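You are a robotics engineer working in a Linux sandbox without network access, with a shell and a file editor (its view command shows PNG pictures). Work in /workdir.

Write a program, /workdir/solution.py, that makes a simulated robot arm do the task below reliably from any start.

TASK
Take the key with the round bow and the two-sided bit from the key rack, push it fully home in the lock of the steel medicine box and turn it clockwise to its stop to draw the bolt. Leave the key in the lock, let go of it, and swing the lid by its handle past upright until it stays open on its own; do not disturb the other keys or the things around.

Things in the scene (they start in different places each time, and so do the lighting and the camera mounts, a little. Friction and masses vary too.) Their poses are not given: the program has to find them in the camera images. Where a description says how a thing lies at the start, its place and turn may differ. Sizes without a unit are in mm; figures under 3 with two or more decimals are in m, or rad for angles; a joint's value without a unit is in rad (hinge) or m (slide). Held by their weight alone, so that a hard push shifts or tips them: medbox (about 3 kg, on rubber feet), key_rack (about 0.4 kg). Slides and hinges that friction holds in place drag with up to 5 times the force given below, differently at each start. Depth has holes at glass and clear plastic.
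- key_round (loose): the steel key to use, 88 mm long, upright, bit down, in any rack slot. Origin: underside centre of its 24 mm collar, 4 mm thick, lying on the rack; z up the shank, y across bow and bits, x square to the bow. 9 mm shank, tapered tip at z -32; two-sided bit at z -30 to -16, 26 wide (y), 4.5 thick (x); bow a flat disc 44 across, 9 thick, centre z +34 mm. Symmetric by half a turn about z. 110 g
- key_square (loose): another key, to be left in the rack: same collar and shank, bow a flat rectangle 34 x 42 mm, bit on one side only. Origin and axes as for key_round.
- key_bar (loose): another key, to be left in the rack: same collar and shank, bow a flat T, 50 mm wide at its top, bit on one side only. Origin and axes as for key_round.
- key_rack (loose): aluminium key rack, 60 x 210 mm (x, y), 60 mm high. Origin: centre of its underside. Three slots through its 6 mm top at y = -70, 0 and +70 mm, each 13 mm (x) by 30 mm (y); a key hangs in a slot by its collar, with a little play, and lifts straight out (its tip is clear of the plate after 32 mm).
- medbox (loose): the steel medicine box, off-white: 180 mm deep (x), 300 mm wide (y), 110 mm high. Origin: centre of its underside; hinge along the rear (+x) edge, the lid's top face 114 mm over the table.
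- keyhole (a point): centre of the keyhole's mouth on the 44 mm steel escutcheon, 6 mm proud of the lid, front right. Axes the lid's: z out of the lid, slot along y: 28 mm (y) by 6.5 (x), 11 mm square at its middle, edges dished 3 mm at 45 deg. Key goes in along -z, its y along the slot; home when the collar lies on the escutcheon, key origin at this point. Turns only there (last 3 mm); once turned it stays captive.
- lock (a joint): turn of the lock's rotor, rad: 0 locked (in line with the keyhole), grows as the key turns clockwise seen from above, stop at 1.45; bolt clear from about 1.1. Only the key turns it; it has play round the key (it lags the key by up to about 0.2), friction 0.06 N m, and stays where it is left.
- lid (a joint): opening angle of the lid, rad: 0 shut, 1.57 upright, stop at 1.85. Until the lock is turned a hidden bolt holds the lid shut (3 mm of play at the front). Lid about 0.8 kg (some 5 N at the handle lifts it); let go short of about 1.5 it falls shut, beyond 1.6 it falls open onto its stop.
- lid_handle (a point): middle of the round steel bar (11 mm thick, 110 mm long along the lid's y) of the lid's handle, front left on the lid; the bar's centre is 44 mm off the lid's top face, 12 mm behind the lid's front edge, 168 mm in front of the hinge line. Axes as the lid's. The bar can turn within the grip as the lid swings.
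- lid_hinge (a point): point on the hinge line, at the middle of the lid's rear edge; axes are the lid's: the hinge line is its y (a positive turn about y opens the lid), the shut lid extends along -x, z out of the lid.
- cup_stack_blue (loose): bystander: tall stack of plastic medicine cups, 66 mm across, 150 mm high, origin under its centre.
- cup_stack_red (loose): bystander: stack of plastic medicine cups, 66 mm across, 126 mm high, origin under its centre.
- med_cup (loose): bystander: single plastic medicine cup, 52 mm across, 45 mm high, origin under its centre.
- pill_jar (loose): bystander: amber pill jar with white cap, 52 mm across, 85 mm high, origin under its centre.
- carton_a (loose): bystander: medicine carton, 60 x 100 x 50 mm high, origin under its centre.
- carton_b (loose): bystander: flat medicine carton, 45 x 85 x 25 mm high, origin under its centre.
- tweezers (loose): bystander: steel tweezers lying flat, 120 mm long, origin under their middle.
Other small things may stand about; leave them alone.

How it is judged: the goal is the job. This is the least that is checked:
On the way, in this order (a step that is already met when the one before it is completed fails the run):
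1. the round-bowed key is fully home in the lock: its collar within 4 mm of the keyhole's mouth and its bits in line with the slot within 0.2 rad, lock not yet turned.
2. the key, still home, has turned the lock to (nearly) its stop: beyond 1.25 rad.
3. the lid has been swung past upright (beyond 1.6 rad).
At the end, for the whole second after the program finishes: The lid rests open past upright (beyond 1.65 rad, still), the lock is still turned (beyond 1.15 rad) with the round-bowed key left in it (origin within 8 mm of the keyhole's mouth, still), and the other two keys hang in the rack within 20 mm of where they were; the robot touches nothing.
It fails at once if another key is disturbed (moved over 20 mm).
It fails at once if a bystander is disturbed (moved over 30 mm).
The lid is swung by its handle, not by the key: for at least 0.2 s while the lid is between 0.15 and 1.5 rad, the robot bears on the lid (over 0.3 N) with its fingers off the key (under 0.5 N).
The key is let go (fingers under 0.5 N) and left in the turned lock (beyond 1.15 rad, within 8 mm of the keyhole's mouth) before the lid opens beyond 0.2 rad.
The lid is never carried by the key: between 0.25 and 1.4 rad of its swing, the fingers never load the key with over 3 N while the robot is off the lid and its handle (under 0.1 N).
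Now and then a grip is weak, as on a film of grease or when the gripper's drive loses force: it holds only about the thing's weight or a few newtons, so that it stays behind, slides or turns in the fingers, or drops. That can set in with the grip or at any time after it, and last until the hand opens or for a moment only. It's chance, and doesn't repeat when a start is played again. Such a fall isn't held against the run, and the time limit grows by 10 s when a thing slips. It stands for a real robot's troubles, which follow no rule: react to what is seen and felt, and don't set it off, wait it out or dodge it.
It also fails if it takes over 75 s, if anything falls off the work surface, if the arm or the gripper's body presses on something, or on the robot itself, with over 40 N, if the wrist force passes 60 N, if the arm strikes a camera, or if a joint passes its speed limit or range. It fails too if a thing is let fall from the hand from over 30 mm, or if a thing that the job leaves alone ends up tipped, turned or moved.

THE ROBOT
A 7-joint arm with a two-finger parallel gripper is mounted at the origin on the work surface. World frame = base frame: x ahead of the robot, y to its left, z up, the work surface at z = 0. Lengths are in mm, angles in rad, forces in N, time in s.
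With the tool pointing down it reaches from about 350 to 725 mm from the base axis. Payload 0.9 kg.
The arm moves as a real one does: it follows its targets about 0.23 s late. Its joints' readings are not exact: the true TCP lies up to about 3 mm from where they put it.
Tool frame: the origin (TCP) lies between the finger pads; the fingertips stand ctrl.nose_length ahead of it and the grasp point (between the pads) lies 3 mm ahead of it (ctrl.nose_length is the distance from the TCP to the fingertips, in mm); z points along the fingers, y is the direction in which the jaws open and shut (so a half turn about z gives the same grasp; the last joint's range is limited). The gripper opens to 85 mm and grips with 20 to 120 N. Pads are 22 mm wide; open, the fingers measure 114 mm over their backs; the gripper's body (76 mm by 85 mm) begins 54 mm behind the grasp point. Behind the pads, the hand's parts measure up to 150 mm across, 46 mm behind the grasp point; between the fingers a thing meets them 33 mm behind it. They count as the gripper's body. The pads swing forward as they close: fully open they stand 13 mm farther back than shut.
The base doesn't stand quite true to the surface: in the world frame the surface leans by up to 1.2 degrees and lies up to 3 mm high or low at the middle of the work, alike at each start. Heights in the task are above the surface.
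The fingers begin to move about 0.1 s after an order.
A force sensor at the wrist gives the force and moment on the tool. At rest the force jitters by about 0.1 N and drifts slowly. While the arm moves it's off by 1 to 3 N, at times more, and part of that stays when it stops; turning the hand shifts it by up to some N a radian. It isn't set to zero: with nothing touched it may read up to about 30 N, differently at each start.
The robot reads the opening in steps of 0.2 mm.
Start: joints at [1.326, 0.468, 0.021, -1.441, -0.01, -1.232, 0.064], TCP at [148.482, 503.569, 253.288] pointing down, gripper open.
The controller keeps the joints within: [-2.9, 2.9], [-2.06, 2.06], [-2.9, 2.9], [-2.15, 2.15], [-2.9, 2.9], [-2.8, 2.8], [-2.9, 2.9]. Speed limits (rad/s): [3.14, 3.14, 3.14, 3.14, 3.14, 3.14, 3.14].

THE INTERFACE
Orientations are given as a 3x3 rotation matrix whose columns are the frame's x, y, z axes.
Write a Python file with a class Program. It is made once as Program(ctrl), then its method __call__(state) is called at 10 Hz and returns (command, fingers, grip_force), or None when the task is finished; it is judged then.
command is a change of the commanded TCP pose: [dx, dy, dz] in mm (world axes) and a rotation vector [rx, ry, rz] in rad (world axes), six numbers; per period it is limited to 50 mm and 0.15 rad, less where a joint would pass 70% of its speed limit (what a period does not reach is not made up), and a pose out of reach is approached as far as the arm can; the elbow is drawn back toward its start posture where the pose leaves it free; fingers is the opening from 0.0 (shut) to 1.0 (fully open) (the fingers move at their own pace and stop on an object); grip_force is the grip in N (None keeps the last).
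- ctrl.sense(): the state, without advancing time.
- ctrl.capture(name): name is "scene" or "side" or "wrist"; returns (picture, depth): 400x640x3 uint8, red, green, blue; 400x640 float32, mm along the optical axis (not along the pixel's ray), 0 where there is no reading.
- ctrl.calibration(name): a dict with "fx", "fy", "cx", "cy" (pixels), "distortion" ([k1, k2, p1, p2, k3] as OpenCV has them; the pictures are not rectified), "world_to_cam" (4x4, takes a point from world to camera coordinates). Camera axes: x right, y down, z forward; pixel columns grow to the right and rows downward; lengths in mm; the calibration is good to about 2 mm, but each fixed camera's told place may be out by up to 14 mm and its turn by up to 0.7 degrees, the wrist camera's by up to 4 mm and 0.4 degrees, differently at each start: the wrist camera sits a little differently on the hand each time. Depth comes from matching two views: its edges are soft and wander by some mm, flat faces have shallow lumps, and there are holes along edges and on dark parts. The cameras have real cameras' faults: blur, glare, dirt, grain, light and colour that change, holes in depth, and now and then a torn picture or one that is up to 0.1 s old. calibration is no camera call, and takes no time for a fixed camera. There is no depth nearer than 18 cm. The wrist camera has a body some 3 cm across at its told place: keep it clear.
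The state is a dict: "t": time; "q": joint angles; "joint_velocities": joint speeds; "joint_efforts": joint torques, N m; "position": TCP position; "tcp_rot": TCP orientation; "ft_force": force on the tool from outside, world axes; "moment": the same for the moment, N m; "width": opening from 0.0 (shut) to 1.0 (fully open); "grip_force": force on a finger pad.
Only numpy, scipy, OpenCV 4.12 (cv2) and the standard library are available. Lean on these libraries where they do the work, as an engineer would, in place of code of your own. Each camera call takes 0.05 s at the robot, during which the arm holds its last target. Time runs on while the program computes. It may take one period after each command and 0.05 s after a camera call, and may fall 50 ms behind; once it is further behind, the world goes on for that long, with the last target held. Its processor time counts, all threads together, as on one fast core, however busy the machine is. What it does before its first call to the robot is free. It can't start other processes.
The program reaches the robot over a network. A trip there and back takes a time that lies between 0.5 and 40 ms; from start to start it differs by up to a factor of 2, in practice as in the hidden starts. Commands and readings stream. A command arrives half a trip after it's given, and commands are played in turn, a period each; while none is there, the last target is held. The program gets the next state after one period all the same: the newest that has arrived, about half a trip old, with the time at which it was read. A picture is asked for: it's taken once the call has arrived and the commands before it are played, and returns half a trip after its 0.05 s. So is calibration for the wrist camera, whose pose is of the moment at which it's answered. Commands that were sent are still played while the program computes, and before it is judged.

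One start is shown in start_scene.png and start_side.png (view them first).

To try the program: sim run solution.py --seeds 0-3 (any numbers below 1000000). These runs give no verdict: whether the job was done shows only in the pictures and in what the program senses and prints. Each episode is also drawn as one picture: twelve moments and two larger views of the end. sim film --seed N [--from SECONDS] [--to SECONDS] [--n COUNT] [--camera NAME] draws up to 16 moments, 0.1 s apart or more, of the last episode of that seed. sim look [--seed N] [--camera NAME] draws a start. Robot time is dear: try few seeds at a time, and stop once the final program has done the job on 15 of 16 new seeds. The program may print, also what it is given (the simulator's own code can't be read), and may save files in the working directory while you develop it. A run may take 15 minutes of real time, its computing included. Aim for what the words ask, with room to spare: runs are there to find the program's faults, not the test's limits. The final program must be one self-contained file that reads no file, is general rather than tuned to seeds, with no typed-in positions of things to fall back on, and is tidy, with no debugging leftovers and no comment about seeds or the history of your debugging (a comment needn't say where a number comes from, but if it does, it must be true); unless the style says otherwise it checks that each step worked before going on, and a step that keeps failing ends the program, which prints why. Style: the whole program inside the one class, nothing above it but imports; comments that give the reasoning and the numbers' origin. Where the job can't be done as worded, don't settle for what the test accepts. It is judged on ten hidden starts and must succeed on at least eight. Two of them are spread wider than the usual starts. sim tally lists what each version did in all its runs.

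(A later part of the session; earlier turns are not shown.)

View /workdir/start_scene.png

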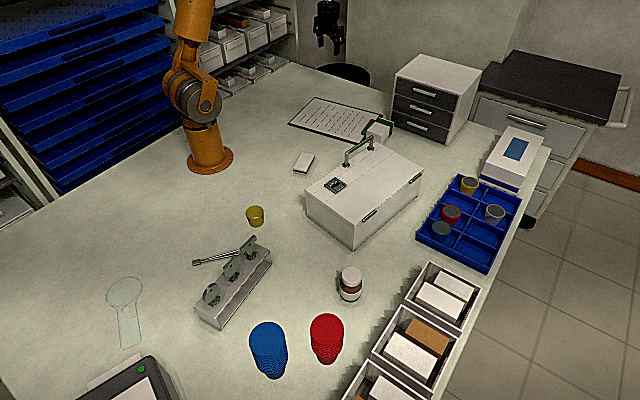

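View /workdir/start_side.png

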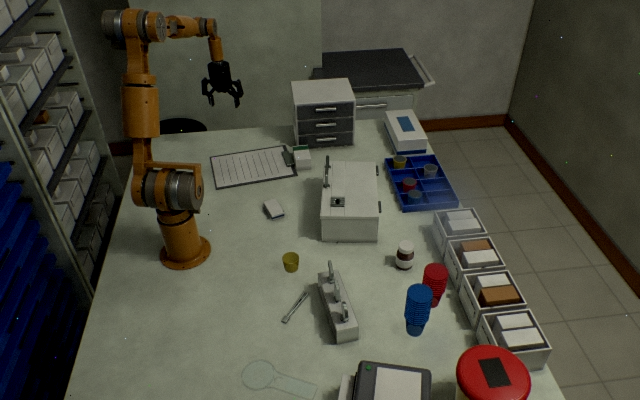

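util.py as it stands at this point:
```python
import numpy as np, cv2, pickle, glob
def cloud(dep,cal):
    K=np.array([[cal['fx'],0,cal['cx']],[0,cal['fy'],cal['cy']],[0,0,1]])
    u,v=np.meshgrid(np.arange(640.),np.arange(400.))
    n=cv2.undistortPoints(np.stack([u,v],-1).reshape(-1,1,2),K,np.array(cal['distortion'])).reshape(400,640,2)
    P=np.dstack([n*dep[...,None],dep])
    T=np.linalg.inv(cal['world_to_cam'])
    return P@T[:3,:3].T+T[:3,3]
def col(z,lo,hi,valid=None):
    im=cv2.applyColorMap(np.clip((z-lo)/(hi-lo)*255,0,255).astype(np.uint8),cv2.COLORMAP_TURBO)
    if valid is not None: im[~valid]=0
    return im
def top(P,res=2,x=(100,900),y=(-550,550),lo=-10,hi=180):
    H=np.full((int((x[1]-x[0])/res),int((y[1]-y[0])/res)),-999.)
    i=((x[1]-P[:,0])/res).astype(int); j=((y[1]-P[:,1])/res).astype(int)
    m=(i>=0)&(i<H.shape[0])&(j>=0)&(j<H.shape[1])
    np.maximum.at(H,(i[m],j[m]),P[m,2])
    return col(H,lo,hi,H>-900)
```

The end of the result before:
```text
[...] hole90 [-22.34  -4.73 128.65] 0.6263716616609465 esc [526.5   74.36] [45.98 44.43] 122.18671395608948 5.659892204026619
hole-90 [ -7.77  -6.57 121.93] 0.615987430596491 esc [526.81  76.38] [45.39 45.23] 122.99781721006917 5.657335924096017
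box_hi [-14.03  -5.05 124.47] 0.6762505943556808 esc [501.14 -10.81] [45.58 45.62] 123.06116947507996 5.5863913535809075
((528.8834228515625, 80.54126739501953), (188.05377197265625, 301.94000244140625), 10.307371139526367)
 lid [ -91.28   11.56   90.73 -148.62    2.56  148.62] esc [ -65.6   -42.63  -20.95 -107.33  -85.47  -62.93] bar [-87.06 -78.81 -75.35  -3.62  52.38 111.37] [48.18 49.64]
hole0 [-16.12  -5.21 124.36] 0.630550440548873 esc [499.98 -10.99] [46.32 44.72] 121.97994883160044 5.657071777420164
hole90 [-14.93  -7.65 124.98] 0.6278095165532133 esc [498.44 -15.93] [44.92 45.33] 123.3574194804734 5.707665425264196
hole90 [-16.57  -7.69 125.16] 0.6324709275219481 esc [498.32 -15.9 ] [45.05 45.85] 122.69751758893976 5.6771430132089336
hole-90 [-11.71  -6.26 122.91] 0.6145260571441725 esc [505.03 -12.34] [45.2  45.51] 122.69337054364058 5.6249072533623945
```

```bash
cd /workdir; cat > prof.py <<'E'
from util import *
np.set_printoptions(precision=2,suppress=True,linewidth=150)
rows=[]
for f in sorted(glob.glob('data/p1*')):
  log,sh=pickle.load(open(f,'rb'))
  for s in [sh[7],sh[9],sh[10]]:
    P=cloud(s['dep'],s['cal']);ok=s['dep']>0
    m=ok&(abs(P[...,2])<15);A=np.dstack([P[...,:2],np.ones((400,640))])
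    for t in (5,3,2,1.5):
        c=np.linalg.lstsq(A[m],P[m][:,2],rcond=None)[0];h=P[...,2]-A@c;m=ok&(abs(h)<t)
    def big(m):
        n,l,stt,_=cv2.connectedComponentsWithStats(cv2.morphologyEx(m.astype(np.uint8),cv2.MORPH_OPEN,np.ones((3,3))));return l==1+stt[1:,4].argmax()
    tp=big(ok&(abs(h-60)<3));r=cv2.minAreaRect(P[tp][:,:2].astype(np.float32));print(s['tag'],c,r,np.median(h[tp]))
    a=np.radians((r[2]+45)%90-45);Rm=np.array([[np.cos(a),-np.sin(a)],[np.sin(a),np.cos(a)]])
    L=(P[...,:2]-r[0])@Rm;m=ok&(abs(L[...,0])<25)&(abs(L[...,1])<110)&(h>55)&(h<125)
    im=np.zeros((450,900,3),np.uint8);L=L[m];H=h[m]
    im[((125-H)*4).astype(int),((110-L[:,1])*4).astype(int)]=255
    k=H>100
    im[(380+L[k,0]*2).astype(int),((110-L[k,1])*4).astype(int)]=(0,255,0)
    rows.append(im)
  s=sh[2];P=cloud(s['dep'],s['cal']);ok=s['dep']>0
cv2.imwrite('m.png',np.hstack([np.vstack(rows[:3]),np.vstack(rows[3:])]))
E
python3 prof.py
```

View /workdir/m.png

```text
rack0 [-0.02 -0.   12.82] ((625.6964721679688, -257.52069091796875), (60.32083511352539, 208.88748168945312), 1.8175411224365234) 59.84468274826972
rack0t [-0.02  0.   13.74] ((626.04296875, -255.9140167236328), (60.81357192993164, 208.9630584716797), 1.6096322536468506) 59.83387136908219
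rack-90 [-0.01 -0.01  6.81] ((628.2984008789062, -255.02960205078125), (58.86869430541992, 210.56600952148438), 1.9293540716171265) 59.83591234151877
rack0 [-0.01 -0.   10.03] ((526.1751098632812, -391.760009765625), (209.53305053710938, 59.87642288208008), 64.99282836914062) 59.991063994094006
rack0t [-0.02 -0.   11.29] ((524.8234252929688, -391.760986328125), (209.8927459716797, 60.495338439941406), 64.72583770751953) 59.97842886508947
rack-90 [-0.01 -0.01  7.79] ((529.0909423828125, -396.23004150390625), (209.24366760253906, 58.974281311035156), 64.71204376220703) 59.949202338171034
```

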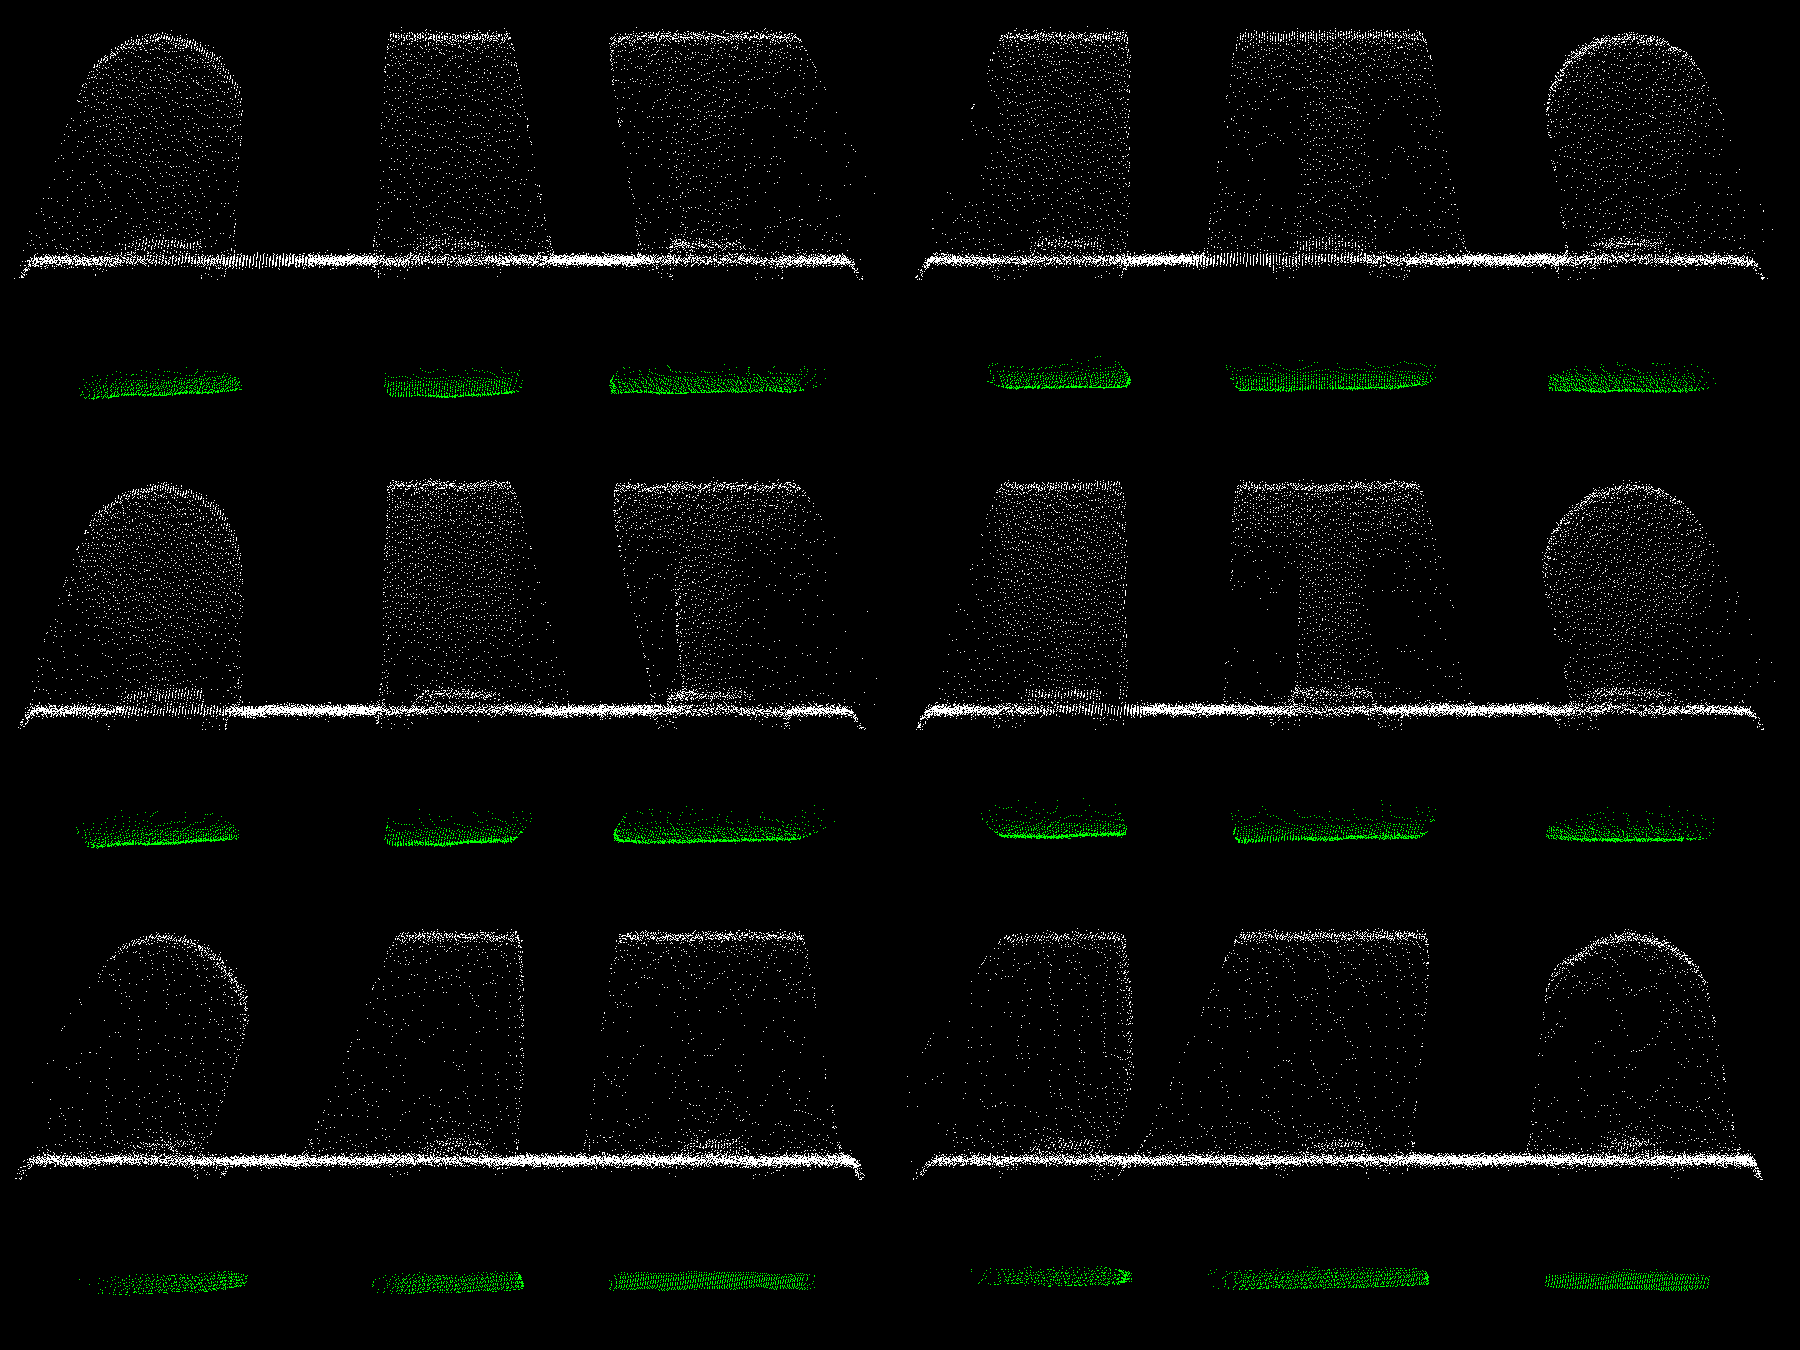

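```bash
cd /workdir; cat > solution.py <<'E'
import cv2
import numpy as np
from scipy.optimize import least_squares
from scipy.spatial.transform import Rotation


class Program:
    DT = 0.1
    JAW = 85.0
    GRASP_POINT = 3.0
    LID_SIZE = (180.0, 300.0)
    LID_TOP = 114.0
    KEYHOLE = np.array([-43.0, -85.0, 6.0])
    HINGE = np.array([90.0, 0.0, 0.0])
    BAR = np.array([-78.0, 55.0, 44.0])
    RACK_SIZE = (60.0, 210.0)
    RACK_TOP = 60.0
    BOW_Z, BOW_R, TIP_Z = 34.0, 22.0, -32.0
    HOLD_Z = 38.0

    class Failed(Exception):
        pass

    def __init__(self, ctrl):
        self.ctrl = ctrl
        self.rays = {}
        self.job = None
        self.fingers, self.grip = 1.0, 60.0
        self.cam_shift = np.zeros(3)
        self.level = np.eye(3)
        self.zero = np.zeros(6)

    def __call__(self, state):
        self.state = state
        if self.job is None:
            R = state["tcp_rot"]
            self.goal = np.r_[state["position"], np.arctan2(R[1, 0], R[0, 0]), 0.0, 0.0]
            self.sent = state["position"].copy(), R.copy()
            self.job = self.run()
        try:
            return next(self.job, None)
        except self.Failed as why:
            print("Stopped:", why)
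            return None

    def note(self, *a):
        pass

    # motion
    @staticmethod
    def turn(yaw):
        return Rotation.from_rotvec([0, 0, yaw]).as_matrix()

    def attitude(self, pose):
        lean = Rotation.from_rotvec([pose[5], -pose[4], 0]).as_matrix()
        return self.level @ lean @ self.turn(pose[3]) @ np.diag([1.0, -1.0, -1.0])

    @staticmethod
    def pose(p, yaw, lean=(0.0, 0.0)):
        return np.r_[p, yaw, lean]

    def step(self, pose):
        p, R = pose[:3].copy(), self.attitude(pose)
        change = np.r_[p - self.sent[0], Rotation.from_matrix(R @ self.sent[1].T).as_rotvec()]
        self.goal, self.sent = pose.copy(), (p, R)
        return change, self.fingers, self.grip

    def wait(self, periods):
        for _ in range(periods):
            yield self.step(self.goal)

    def glide(self, target, speed=380.0, spin=1.3):
        start = self.goal.copy()
        way = target - start
        seconds = max(np.linalg.norm(way[:3]) / speed, np.linalg.norm(way[3:]) / spin)
        cruise = max(seconds / self.DT, 1.0)
        ramp = int(np.clip(np.linalg.norm(way[:3]) / 25 + 4 * np.linalg.norm(way[3:]), 2, 5))
        pace = np.convolve(np.ones(int(np.ceil(cruise))), np.ones(ramp))
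        for share in np.cumsum(pace) / pace.sum():
            yield self.step(start + share * way)

    def settle(self):
        yield from self.wait(3)
        for _ in range(12):
            if np.abs(self.state["joint_velocities"]).max() < 0.01:
                break
            yield from self.wait(1)

    def move(self, target, **pace):
        for _ in range(3):
            yield from self.glide(target, **pace)
            yield from self.settle()
            p, R = self.state["position"], self.state["tcp_rot"]
            twist = Rotation.from_matrix(R @ self.sent[1].T).magnitude()
            if np.linalg.norm(p - target[:3]) < 3.0 and twist < 0.015:
                return
            self.note("resync", p - target[:3], twist)
            self.sent = p.copy(), R.copy()
            yield self.step(self.goal)
        raise self.Failed("the arm can't reach %s" % np.round(target[:3]))

    def tare(self, periods=3):
        readings = []
        for _ in range(periods):
            yield from self.wait(1)
            readings.append(np.r_[self.state["ft_force"], self.state["moment"]])
        self.zero = np.mean(readings, axis=0)

    def force(self):
        return self.state["ft_force"] - self.zero[:3]

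    def opening(self):
        return self.state["width"] * self.JAW

    def set_fingers(self, mm):
        self.fingers = mm / self.JAW
        yield from self.wait(2)
        for _ in range(15):
            before = self.opening()
            yield from self.wait(1)
            if abs(self.opening() - before) < 0.3:
                return

    # vision
    def cloud(self, camera):
        _, depth = self.ctrl.capture(camera)
        cal = self.ctrl.calibration(camera)
        if camera not in self.rays:
            K = np.array([[cal["fx"], 0, cal["cx"]], [0, cal["fy"], cal["cy"]], [0, 0, 1]])
            pixels = np.dstack(np.meshgrid(np.arange(640.0), np.arange(400.0)))
            flat = cv2.undistortPoints(pixels.reshape(-1, 1, 2), K, np.asarray(cal["distortion"]))
            self.rays[camera] = np.dstack([flat.reshape(400, 640, 2), np.ones((400, 640))]).astype(np.float32)
        to_world = np.linalg.inv(cal["world_to_cam"])
        if camera == "wrist":
            to_world[:3, 3] -= self.state["tcp_rot"] @ self.cam_shift
        points = cv2.transform(self.rays[camera] * depth[..., None], to_world[:3])
        points[depth <= 0] = np.nan
        return points

    def plane(self, points, near, bands=(6.0, 3.0, 2.0)):
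        sample = points[::3, ::3][near[::3, ::3]].astype(float)
        if len(sample) < 100:
            raise self.Failed("a flat face that should be in view is not")
        A = np.c_[sample[:, :2], np.ones(len(sample))]
        keep = np.abs(sample[:, 2] - np.median(sample[:, 2])) < 2 * bands[0]
        for band in bands:
            fit = np.linalg.lstsq(A[keep], sample[keep, 2], rcond=None)[0]
            keep = np.abs(sample[:, 2] - A @ fit) < band
        height = points[..., 2] - (points[..., 0] * fit[0] + points[..., 1] * fit[1] + fit[2])
        return fit, height

    def outline(self, points, mask, size, centre, yaw):
        mask = cv2.morphologyEx(mask.astype(np.uint8), cv2.MORPH_OPEN, np.ones((3, 3)))
        contours = cv2.findContours(mask, cv2.RETR_EXTERNAL, cv2.CHAIN_APPROX_NONE)[0]
        if not contours:
            return None
        rim = max(contours, key=cv2.contourArea)[:, 0]
        rim = points[rim[:, 1], rim[:, 0], :2].astype(float)

        def misfit(x):
            local = (rim - x[:2]) @ self.turn(x[2])[:2, :2]
            return (np.abs(local) - np.array(size) / 2).max(axis=1) - x[3]

        x = np.r_[(rim.min(0) + rim.max(0)) / 2, yaw, 0.0]
        for scale in (6.0, 0.8):
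            x = least_squares(misfit, x, loss="cauchy", f_scale=scale, x_scale=[1, 1, 0.01, 1], max_nfev=25).x
        share = np.mean(np.abs(misfit(x)) < 2.0)
        self.note("outline", size, x, share)
        if share < 0.6 or abs(x[3]) > 3.0:
            return None
        return x[:2], x[2]

    def survey(self):
        cell, corner, shape = 5.0, np.array([200.0, -620.0]), (120, 224)
        maps = []
        for camera in ("scene", "side"):
            points = self.cloud(camera)
            index = (points[..., :2] - corner) / cell
            inside = (index >= 0).all(-1) & (index < shape).all(-1)
            _, height = self.plane(points, inside & (np.abs(points[..., 2]) < 35), (15.0, 8.0, 5.0))
            tops = np.full(shape, -np.inf)
            np.maximum.at(tops, tuple(index[inside].astype(int).T), height[inside])
            maps.append(tops)
        x, y = np.mgrid[-42:43, -42:43] * cell
        found = []
        for size, low, high in ((self.LID_SIZE, 100, 130), (self.RACK_SIZE, 45, 125)):
            votes = sum(np.where((m > low) & (m < high), 1.0, -1.0 * np.isfinite(m)) for m in maps)
            best = (-np.inf,)
            for yaw in np.radians(np.arange(-72, 73, 4)):
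                out = np.maximum(np.abs(x * np.cos(yaw) + y * np.sin(yaw)) - size[0] / 2,
                                 np.abs(y * np.cos(yaw) - x * np.sin(yaw)) - size[1] / 2)
                kernel = np.where(out < 0, 1.0, -0.7 * (out < 25))
                score = cv2.filter2D(votes.astype(np.float32), -1, kernel.astype(np.float32), borderType=cv2.BORDER_CONSTANT)
                peak = np.unravel_index(score.argmax(), shape)
                if score[peak] > best[0]:
                    best = score[peak], corner + (np.array(peak) + 0.5) * cell, yaw
            self.note("survey", best)
            found.append(best[1:])
        return found

    def within(self, points, centre, yaw, half):
        local = (points[..., :2] - np.float32(centre[:2])) @ np.float32(self.turn(yaw)[:2, :2])
        return (np.abs(local[..., 0]) < half[0]) & (np.abs(local[..., 1]) < half[1])

    def see_lid(self, centre, yaw):
        points = self.cloud("wrist")
        near = self.within(points, centre, yaw, (135, 195))
        fit, height = self.plane(points, near & (np.abs(points[..., 2] - self.LID_TOP) < 20))
        found = self.outline(points, near & (np.abs(height - 2) < 7), self.LID_SIZE, centre, yaw)
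        if found is None:
            return None
        return np.r_[found[0], fit @ np.r_[found[0], 1]], found[1]

    def see_keyhole(self, guess):
        points = self.cloud("wrist")
        fit, height = self.plane(points, self.within(points, self.lid, self.box_yaw, (85, 145))
                                 & (np.abs(points[..., 2] - guess[2]) < 20))
        plate = self.within(points, guess, self.box_yaw, (36, 36)) & (np.abs(height - 6.5) < 3.5)
        found = self.outline(points, plate, (44, 44), guess, self.box_yaw)
        if found is None:
            return None
        return np.r_[found[0], fit @ np.r_[found[0], 1] + self.KEYHOLE[2]], fit[:2]

    def see_round_key(self, centre, yaw):
        points = self.cloud("wrist")
        near = self.within(points, centre, yaw, (70, 145))
        fit, height = self.plane(points, near & (np.abs(points[..., 2] - self.RACK_TOP) < 14))
        found = self.outline(points, near & (np.abs(height) < 4), self.RACK_SIZE, centre, yaw)
        if found is not None:
            centre, yaw = found
        else:
            return None
        axes = self.turn(yaw)[:2, :2]
        bows = []
        for slot in (-70.0, 0.0, 70.0):
            middle = centre + slot * axes[:, 1]
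            mask = self.within(points, middle, yaw, (16, 34)) & (height > 40) & (height < 64)
            bows.append(self.fit_bow(points[mask], height[mask], middle, yaw))
        self.note("bows", bows)
        bows = sorted((b for b in bows if b), key=lambda b: b[0])
        if not bows or bows[0][0] > 1.0 or (len(bows) > 1 and bows[1][0] < 1.5 * bows[0][0]):
            return None
        _, xy, key_yaw = bows[0]
        return np.r_[xy, fit @ np.r_[xy, 1]], key_yaw

    def fit_bow(self, points, height, middle, yaw):
        if len(points) < 60:
            return None
        axes = self.turn(yaw)[:2, :2]
        across, along = ((points[:, :2] - middle) @ axes).T
        bins = np.round(along / 2).astype(int)
        crest = np.array([(2.0 * b, np.percentile(height[bins == b], 85)) for b in np.unique(bins) if (bins == b).sum() > 4])
        if len(crest) < 8:
            return None
        crest = crest[crest[:, 1] > crest[:, 1].max() - 9]
        arc = least_squares(lambda c: np.hypot(*(crest - c).T) - self.BOW_R,
                            [crest[:, 0].mean(), crest[:, 1].max() - self.BOW_R], loss="soft_l1")
        rim = np.abs(np.hypot(along - arc.x[0], height - arc.x[1]) - self.BOW_R + 0.5) < 1.5
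        rim &= np.abs(along - arc.x[0]) < 16
        if rim.sum() < 20:
            return None
        slope, offset = np.polyfit(along[rim] - arc.x[0], across[rim], 1)
        return np.mean(np.abs(arc.fun)), middle + axes @ [offset, arc.x[0]], yaw - slope

    def look(self, what, seer, *args):
        for _ in range(3):
            found = seer(*args)
            if found is not None:
                return found
            yield from self.wait(1)
        raise self.Failed("can't make out " + what)

    # job
    def on_lid(self, local):
        return self.keyhole + self.level @ self.turn(self.box_yaw) @ (local - self.KEYHOLE)

    def find_box(self, centre, yaw):
        view = np.r_[centre + self.turn(yaw)[:2, :2] @ [-50, -10], 335]
        yield from self.move(self.pose(view, yaw))
        self.lid, self.box_yaw = yield from self.look("the box's lid", self.see_lid, centre, yaw)
        guess = self.lid + self.turn(self.box_yaw) @ self.KEYHOLE
        places, slopes, turns = [], [], []
        for yaw in (self.box_yaw, self.box_yaw + np.pi / 2):
            yield from self.move(self.pose(guess + [0, 0, 105], yaw))
            place, slope = yield from self.look("the keyhole", self.see_keyhole, guess)
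            places.append(place)
            slopes.append(slope)
            turns.append(self.state["tcp_rot"][:2, :2])
        A = np.block([[np.eye(2), turns[0]], [np.eye(2), turns[1]]])
        x = np.linalg.solve(A, np.r_[places[0][:2], places[1][:2]])
        self.keyhole = np.r_[x[:2], (places[0][2] + places[1][2]) / 2]
        self.cam_shift = np.r_[x[2:], 0]
        slope = np.linalg.solve(A, np.concatenate(slopes))[:2]
        self.level = Rotation.from_rotvec([slope[1], -slope[0], 0]).as_matrix()
        self.up = self.level[:, 2]
        self.note("keyhole", self.keyhole, "shift", self.cam_shift, "slope", slope, "guess", guess)

    def grasp_yaw(self, p, key_yaw):
        yaw = key_yaw + np.pi / 2
        return yaw if yaw - np.arctan2(p[1], p[0]) < 2.6 else yaw - np.pi

    def take_key(self, centre, rack_yaw):
        yaw = self.grasp_yaw(centre, rack_yaw)
        yield from self.move(self.pose(np.r_[centre, 225], yaw))
        key, key_yaw = yield from self.look("the round key", self.see_round_key, centre, rack_yaw)
        yaw += key_yaw - rack_yaw
        hold = key + (self.HOLD_Z + self.GRASP_POINT) * self.up
        self.fingers = 26 / self.JAW
        yield from self.move(self.pose(hold + 50 * self.up, yaw))
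        yield from self.tare()
        yield from self.move(self.pose(hold, yaw), speed=90)
        self.note("at key", self.state["position"] - hold, self.force())
        yield from self.set_fingers(0)
        self.note("gripped", self.opening(), self.force())
        yield from self.glide(self.pose(hold + 40 * self.up, yaw), speed=60)
        yield from self.move(self.pose(hold + 110 * self.up, yaw), speed=200)
        self.cloud("wrist")
        self.note("lifted", self.opening(), self.force())

    def insert(self):
        yaw = self.box_yaw + np.pi / 2
        home = self.keyhole + (self.HOLD_Z + self.GRASP_POINT) * self.up
        yield from self.glide(self.pose(home + 65 * self.up, yaw))
        yield from self.move(self.pose(home + 40 * self.up, yaw))
        self.cloud("wrist")
        yield from self.tare()
        self.note("insert", self.state["position"] - home)
        for _ in range(120):
            f = self.force()
            goal = self.goal.copy()
            goal[:2] += 0.015 * f[:2]
            if f[2] > 10:
                break
            left = (goal[:3] - home) @ self.up
            goal[:3] -= self.up * (1.0 if 6 < left < 26 else 0.5)
            yield self.step(goal)
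            self.note(" ins", self.goal[:3] - home, self.state["position"] - home, self.force())
        for _ in range(6):
            yield from self.wait(1)
            self.note(" hold", self.goal[:3] - home, self.state["position"] - home, self.force())
        self.cloud("wrist")
        for _ in range(20):
            goal = self.goal.copy()
            goal[:3] += 0.015 * (self.force() - 3 * self.up)
            yield self.step(goal)
            self.note(" relax", self.goal[:3] - home, self.state["position"] - home, self.force())
        for _ in range(80):
            goal = self.goal.copy()
            done = yaw - goal[3]
            mz = self.state["moment"][2] - self.zero[5]
            if (done > 1.3 and mz > 0.7) or done > 1.8 or mz > 1.5:
                break
            goal[3] -= 0.06 if done < 1.35 else 0.02
            goal[:3] += 0.015 * (self.force() - 3 * self.up)
            yield self.step(goal)
            R = self.state["tcp_rot"]
            self.note(" turn", done, yaw - np.arctan2(R[1, 0], R[0, 0]), self.state["position"] - home, self.force(), self.state["moment"] - self.zero[3:], self.opening())
        for _ in range(5):
            yield from self.wait(1)
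            R = self.state["tcp_rot"]
            self.note(" turn", done, yaw - np.arctan2(R[1, 0], R[0, 0]), self.state["position"] - home, self.force(), self.state["moment"] - self.zero[3:], self.opening())
        yield from self.set_fingers(30)
        yield from self.move(self.goal + [0, 0, 75, 0, 0, 0])
        self.cloud("wrist")

    def swing_pose(self, angle, lean):
        arm = Rotation.from_rotvec([0, angle, 0]).as_matrix() @ (self.BAR - self.HINGE)
        bar = self.on_lid(self.HINGE + arm)
        pose = self.pose(bar, self.box_yaw + np.pi / 2, lean * self.turn(self.box_yaw)[:2, 0])
        pose[:3] -= self.GRASP_POINT * self.attitude(pose)[:, 2]
        return pose

    def open_lid(self):
        self.fingers = 35 / self.JAW
        start = self.swing_pose(0, 0)
        yield from self.move(start + [0, 0, 65, 0, 0, 0])
        self.cloud("wrist")
        yield from self.move(start, speed=120)
        yield from self.tare()
        self.grip = 30.0
        yield from self.set_fingers(0)
        self.note("handle", self.opening(), self.force())
        give = np.zeros(3)
        for angle in np.linspace(0, 1.68, 60):
            pose = self.swing_pose(angle, 0.27 * angle / 1.68)
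            out = self.level @ self.turn(self.box_yaw) @ Rotation.from_rotvec([0, max(angle - 0.06, 0), 0]).as_matrix() @ (self.BAR - self.HINGE) * 1.0
            side = self.turn(self.box_yaw)[:, 1]
            out -= side * (out @ side)
            out /= np.linalg.norm(out)
            f = self.force()
            give += 0.015 * out * (f @ out)
            pose[:3] += give
            yield self.step(pose)
            self.note(" swing", angle, f @ out, f @ np.cross(side, out), f @ side, give, self.opening(), self.state["q"])
            if np.linalg.norm(f) > 35:
                raise self.Failed("lid jammed")
        yield from self.settle()
        self.cloud("wrist")
        yield from self.set_fingers(22)
        goal = self.goal.copy()
        goal[:3] -= 60 * self.attitude(goal)[:, 2]
        yield from self.move(goal, speed=60)
        self.fingers = 1.0
        yield from self.move(self.pose(self.on_lid(np.array([20, 0, 250])), self.box_yaw + np.pi / 2))
        self.cloud("wrist")

    def run(self):
        box, rack = self.survey()
        yield from self.find_box(*box)
        yield from self.take_key(*rack)
        yield from self.insert()
        yield from self.open_lid()
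E
cat > devtail.py <<'E'


import pickle as _pk, time as _tm
_Base = Program
class _Rec:
    def __init__(s, c, o): s.c=c; s.o=o; s.nose_length=c.nose_length
    def capture(s, n):
        im,d=s.c.capture(n); s.o.shots.append(dict(cam=n,im=im,dep=d,st=s.o.state)); return im,d
    def calibration(s, n):
        c=s.c.calibration(n); s.o.shots[-1]['cal']=c; return c
    def sense(s): return s.c.sense()
class Program(_Base):
    def __init__(s, ctrl):
        s.shots=[]; s.log=[]; s.lines=[]
        np.set_printoptions(precision=2,suppress=True,linewidth=200)
        super().__init__(_Rec(ctrl,s))
    def note(s,*a):
        line='%.1f '%s.state['t']+' '.join('%.3f'%x if isinstance(x,(float,np.floating)) else str(x) for x in a).replace('np.float64','').replace('array','')
        s.lines.append(line)
        if not a[0].startswith(' '): print(line)
    def __call__(s, st):
        try: r=super().__call__(st)
        except Exception:
            import traceback; print(traceback.format_exc()); r=None
        s.log.append((st,s.goal.copy(),s.fingers))
        if r is None:
            n='/workdir/data/r_%.1f'%(_tm.time()%1e6); print('log',n)
            _pk.dump((s.log,s.shots,{k:v for k,v in s.__dict__.items() if isinstance(v,(np.ndarray,float))}),open(n+'.pkl','wb')); open(n+'.txt','w').write('\n'.join(s.lines))
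        return r
E
cat > dev.sh <<'E'
#!/bin/bash
cd /workdir; cat solution.py devtail.py $2 > dev.py; sim run dev.py --seeds $1
E
chmod +x dev.sh
cat > off.py <<'E'
from util import *
import solution,time
np.set_printoptions(precision=2,suppress=True,linewidth=150)
class C:
    def capture(s,n): s.s=s.q.pop(0); return s.s['im'],s.s['dep']
    def calibration(s,n): return s.s['cal']
for f in sorted(glob.glob('data/p1*')):
    log,sh=pickle.load(open(f,'rb'));c=C();p=solution.Program(c);p.note=print;p.state=sh[0]['st']
    c.q=[sh[i] for i in (0,1,2,3,4,5,10)]
    t=time.process_time();b,r=p.survey();print(time.process_time()-t)
    t=time.process_time();p.lid,p.box_yaw=p.see_lid(*b);print(p.lid,time.process_time()-t)
    g=p.lid+p.turn(p.box_yaw)@p.KEYHOLE;print(g)
    for i in range(3): t=time.process_time();print(p.see_keyhole(g),time.process_time()-t)
    t=time.process_time();print(p.see_round_key(*r),time.process_time()-t)
E
python3 off.py
```

```text
survey (np.float32(4013.9), array([582.5, 152.5]), np.float64(-0.20943951023931956))
survey (np.float32(1097.6), array([ 622.5, -252.5]), np.float64(0.06981317007977318))
0.4292057859999998
outline (180.0, 300.0) [581.55 152.1   -0.19  -0.45] 0.6672613737734165
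[581.55 152.1  117.06] 0.07734138999999995
[523.29  76.74 123.06]
outline (44, 44) [525.58  75.27  -0.2   -0.09] 0.9806201550387597
(array([525.58,  75.27, 122.95]), array([-0.01, -0.  ])) 0.03265084600000012
outline (44, 44) [527.36  75.03  -0.19  -0.42] 1.0
(array([527.36,  75.03, 123.88]), array([-0.02, -0.  ])) 0.03543900499999997
outline (44, 44) [526.81  74.49  -0.2   -0.32] 0.9763779527559056
(array([526.81,  74.49, 122.59]), array([-0.02, -0.  ])) 0.034645767999999855
outline (60.0, 210.0) [ 628.37 -255.97    0.03   -1.71] 0.8099730458221024
bows [(np.float64(3.128771447956144), array([ 631.3 , -322.05]), np.float64(0.009900320337281002)), (np.float64(1.3321679368968447), array([ 630.44, -258.79]), np.float64(-0.02129292772034519)), (np.float64(0.295042216349432), array([ 628.38, -185.75]), np.float64(-0.037738585261392635))]
(array([ 628.38, -185.75,   62.77]), np.float64(-0.037738585261392635)) 0.07794910099999997
survey (np.float32(4039.2), array([527.5,  67.5]), np.float64(0.20943951023931956))
survey (np.float32(1354.3), array([ 527.5, -397.5]), np.float64(-0.4188790204786391))
0.4066498030000001
outline (180.0, 300.0) [524.98  79.72   0.19  -0.35] 0.6562778272484416
[524.98  79.72 116.71] 0.06995261299999989
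[498.42 -11.76 122.71]
outline (44, 44) [500.23 -11.1    0.18  -0.03] 0.9961685823754789
(array([500.23, -11.1 , 122.42]), array([-0.02, -0.01])) 0.03497517100000014
outline (44, 44) [498.56 -15.51   0.19  -0.3 ] 1.0
(array([498.56, -15.51, 123.74]), array([-0.02, -0.01])) 0.03566965
outline (44, 44) [498.22 -15.68   0.2   -0.  ] 0.9920634920634921
(array([498.22, -15.68, 123.08]), array([-0.02, -0.01])) 0.03684817099999993
outline (60.0, 210.0) [ 528.95 -396.65   -0.44   -1.62] 0.8263229308005428
bows [(np.float64(0.2379397303711295), array([ 499.05, -462.06]), np.float64(-0.42715662290447465)), (np.float64(3.547456030174582), array([ 530.78, -393.11]), np.float64(-0.4745933284163839)), (np.float64(1.4409045123356488), array([ 558.3 , -331.96]), np.float64(-0.4437388721660085))]
(array([ 499.05, -462.06,   64.97]), np.float64(-0.42715662290447465)) 0.0770167690000001
```

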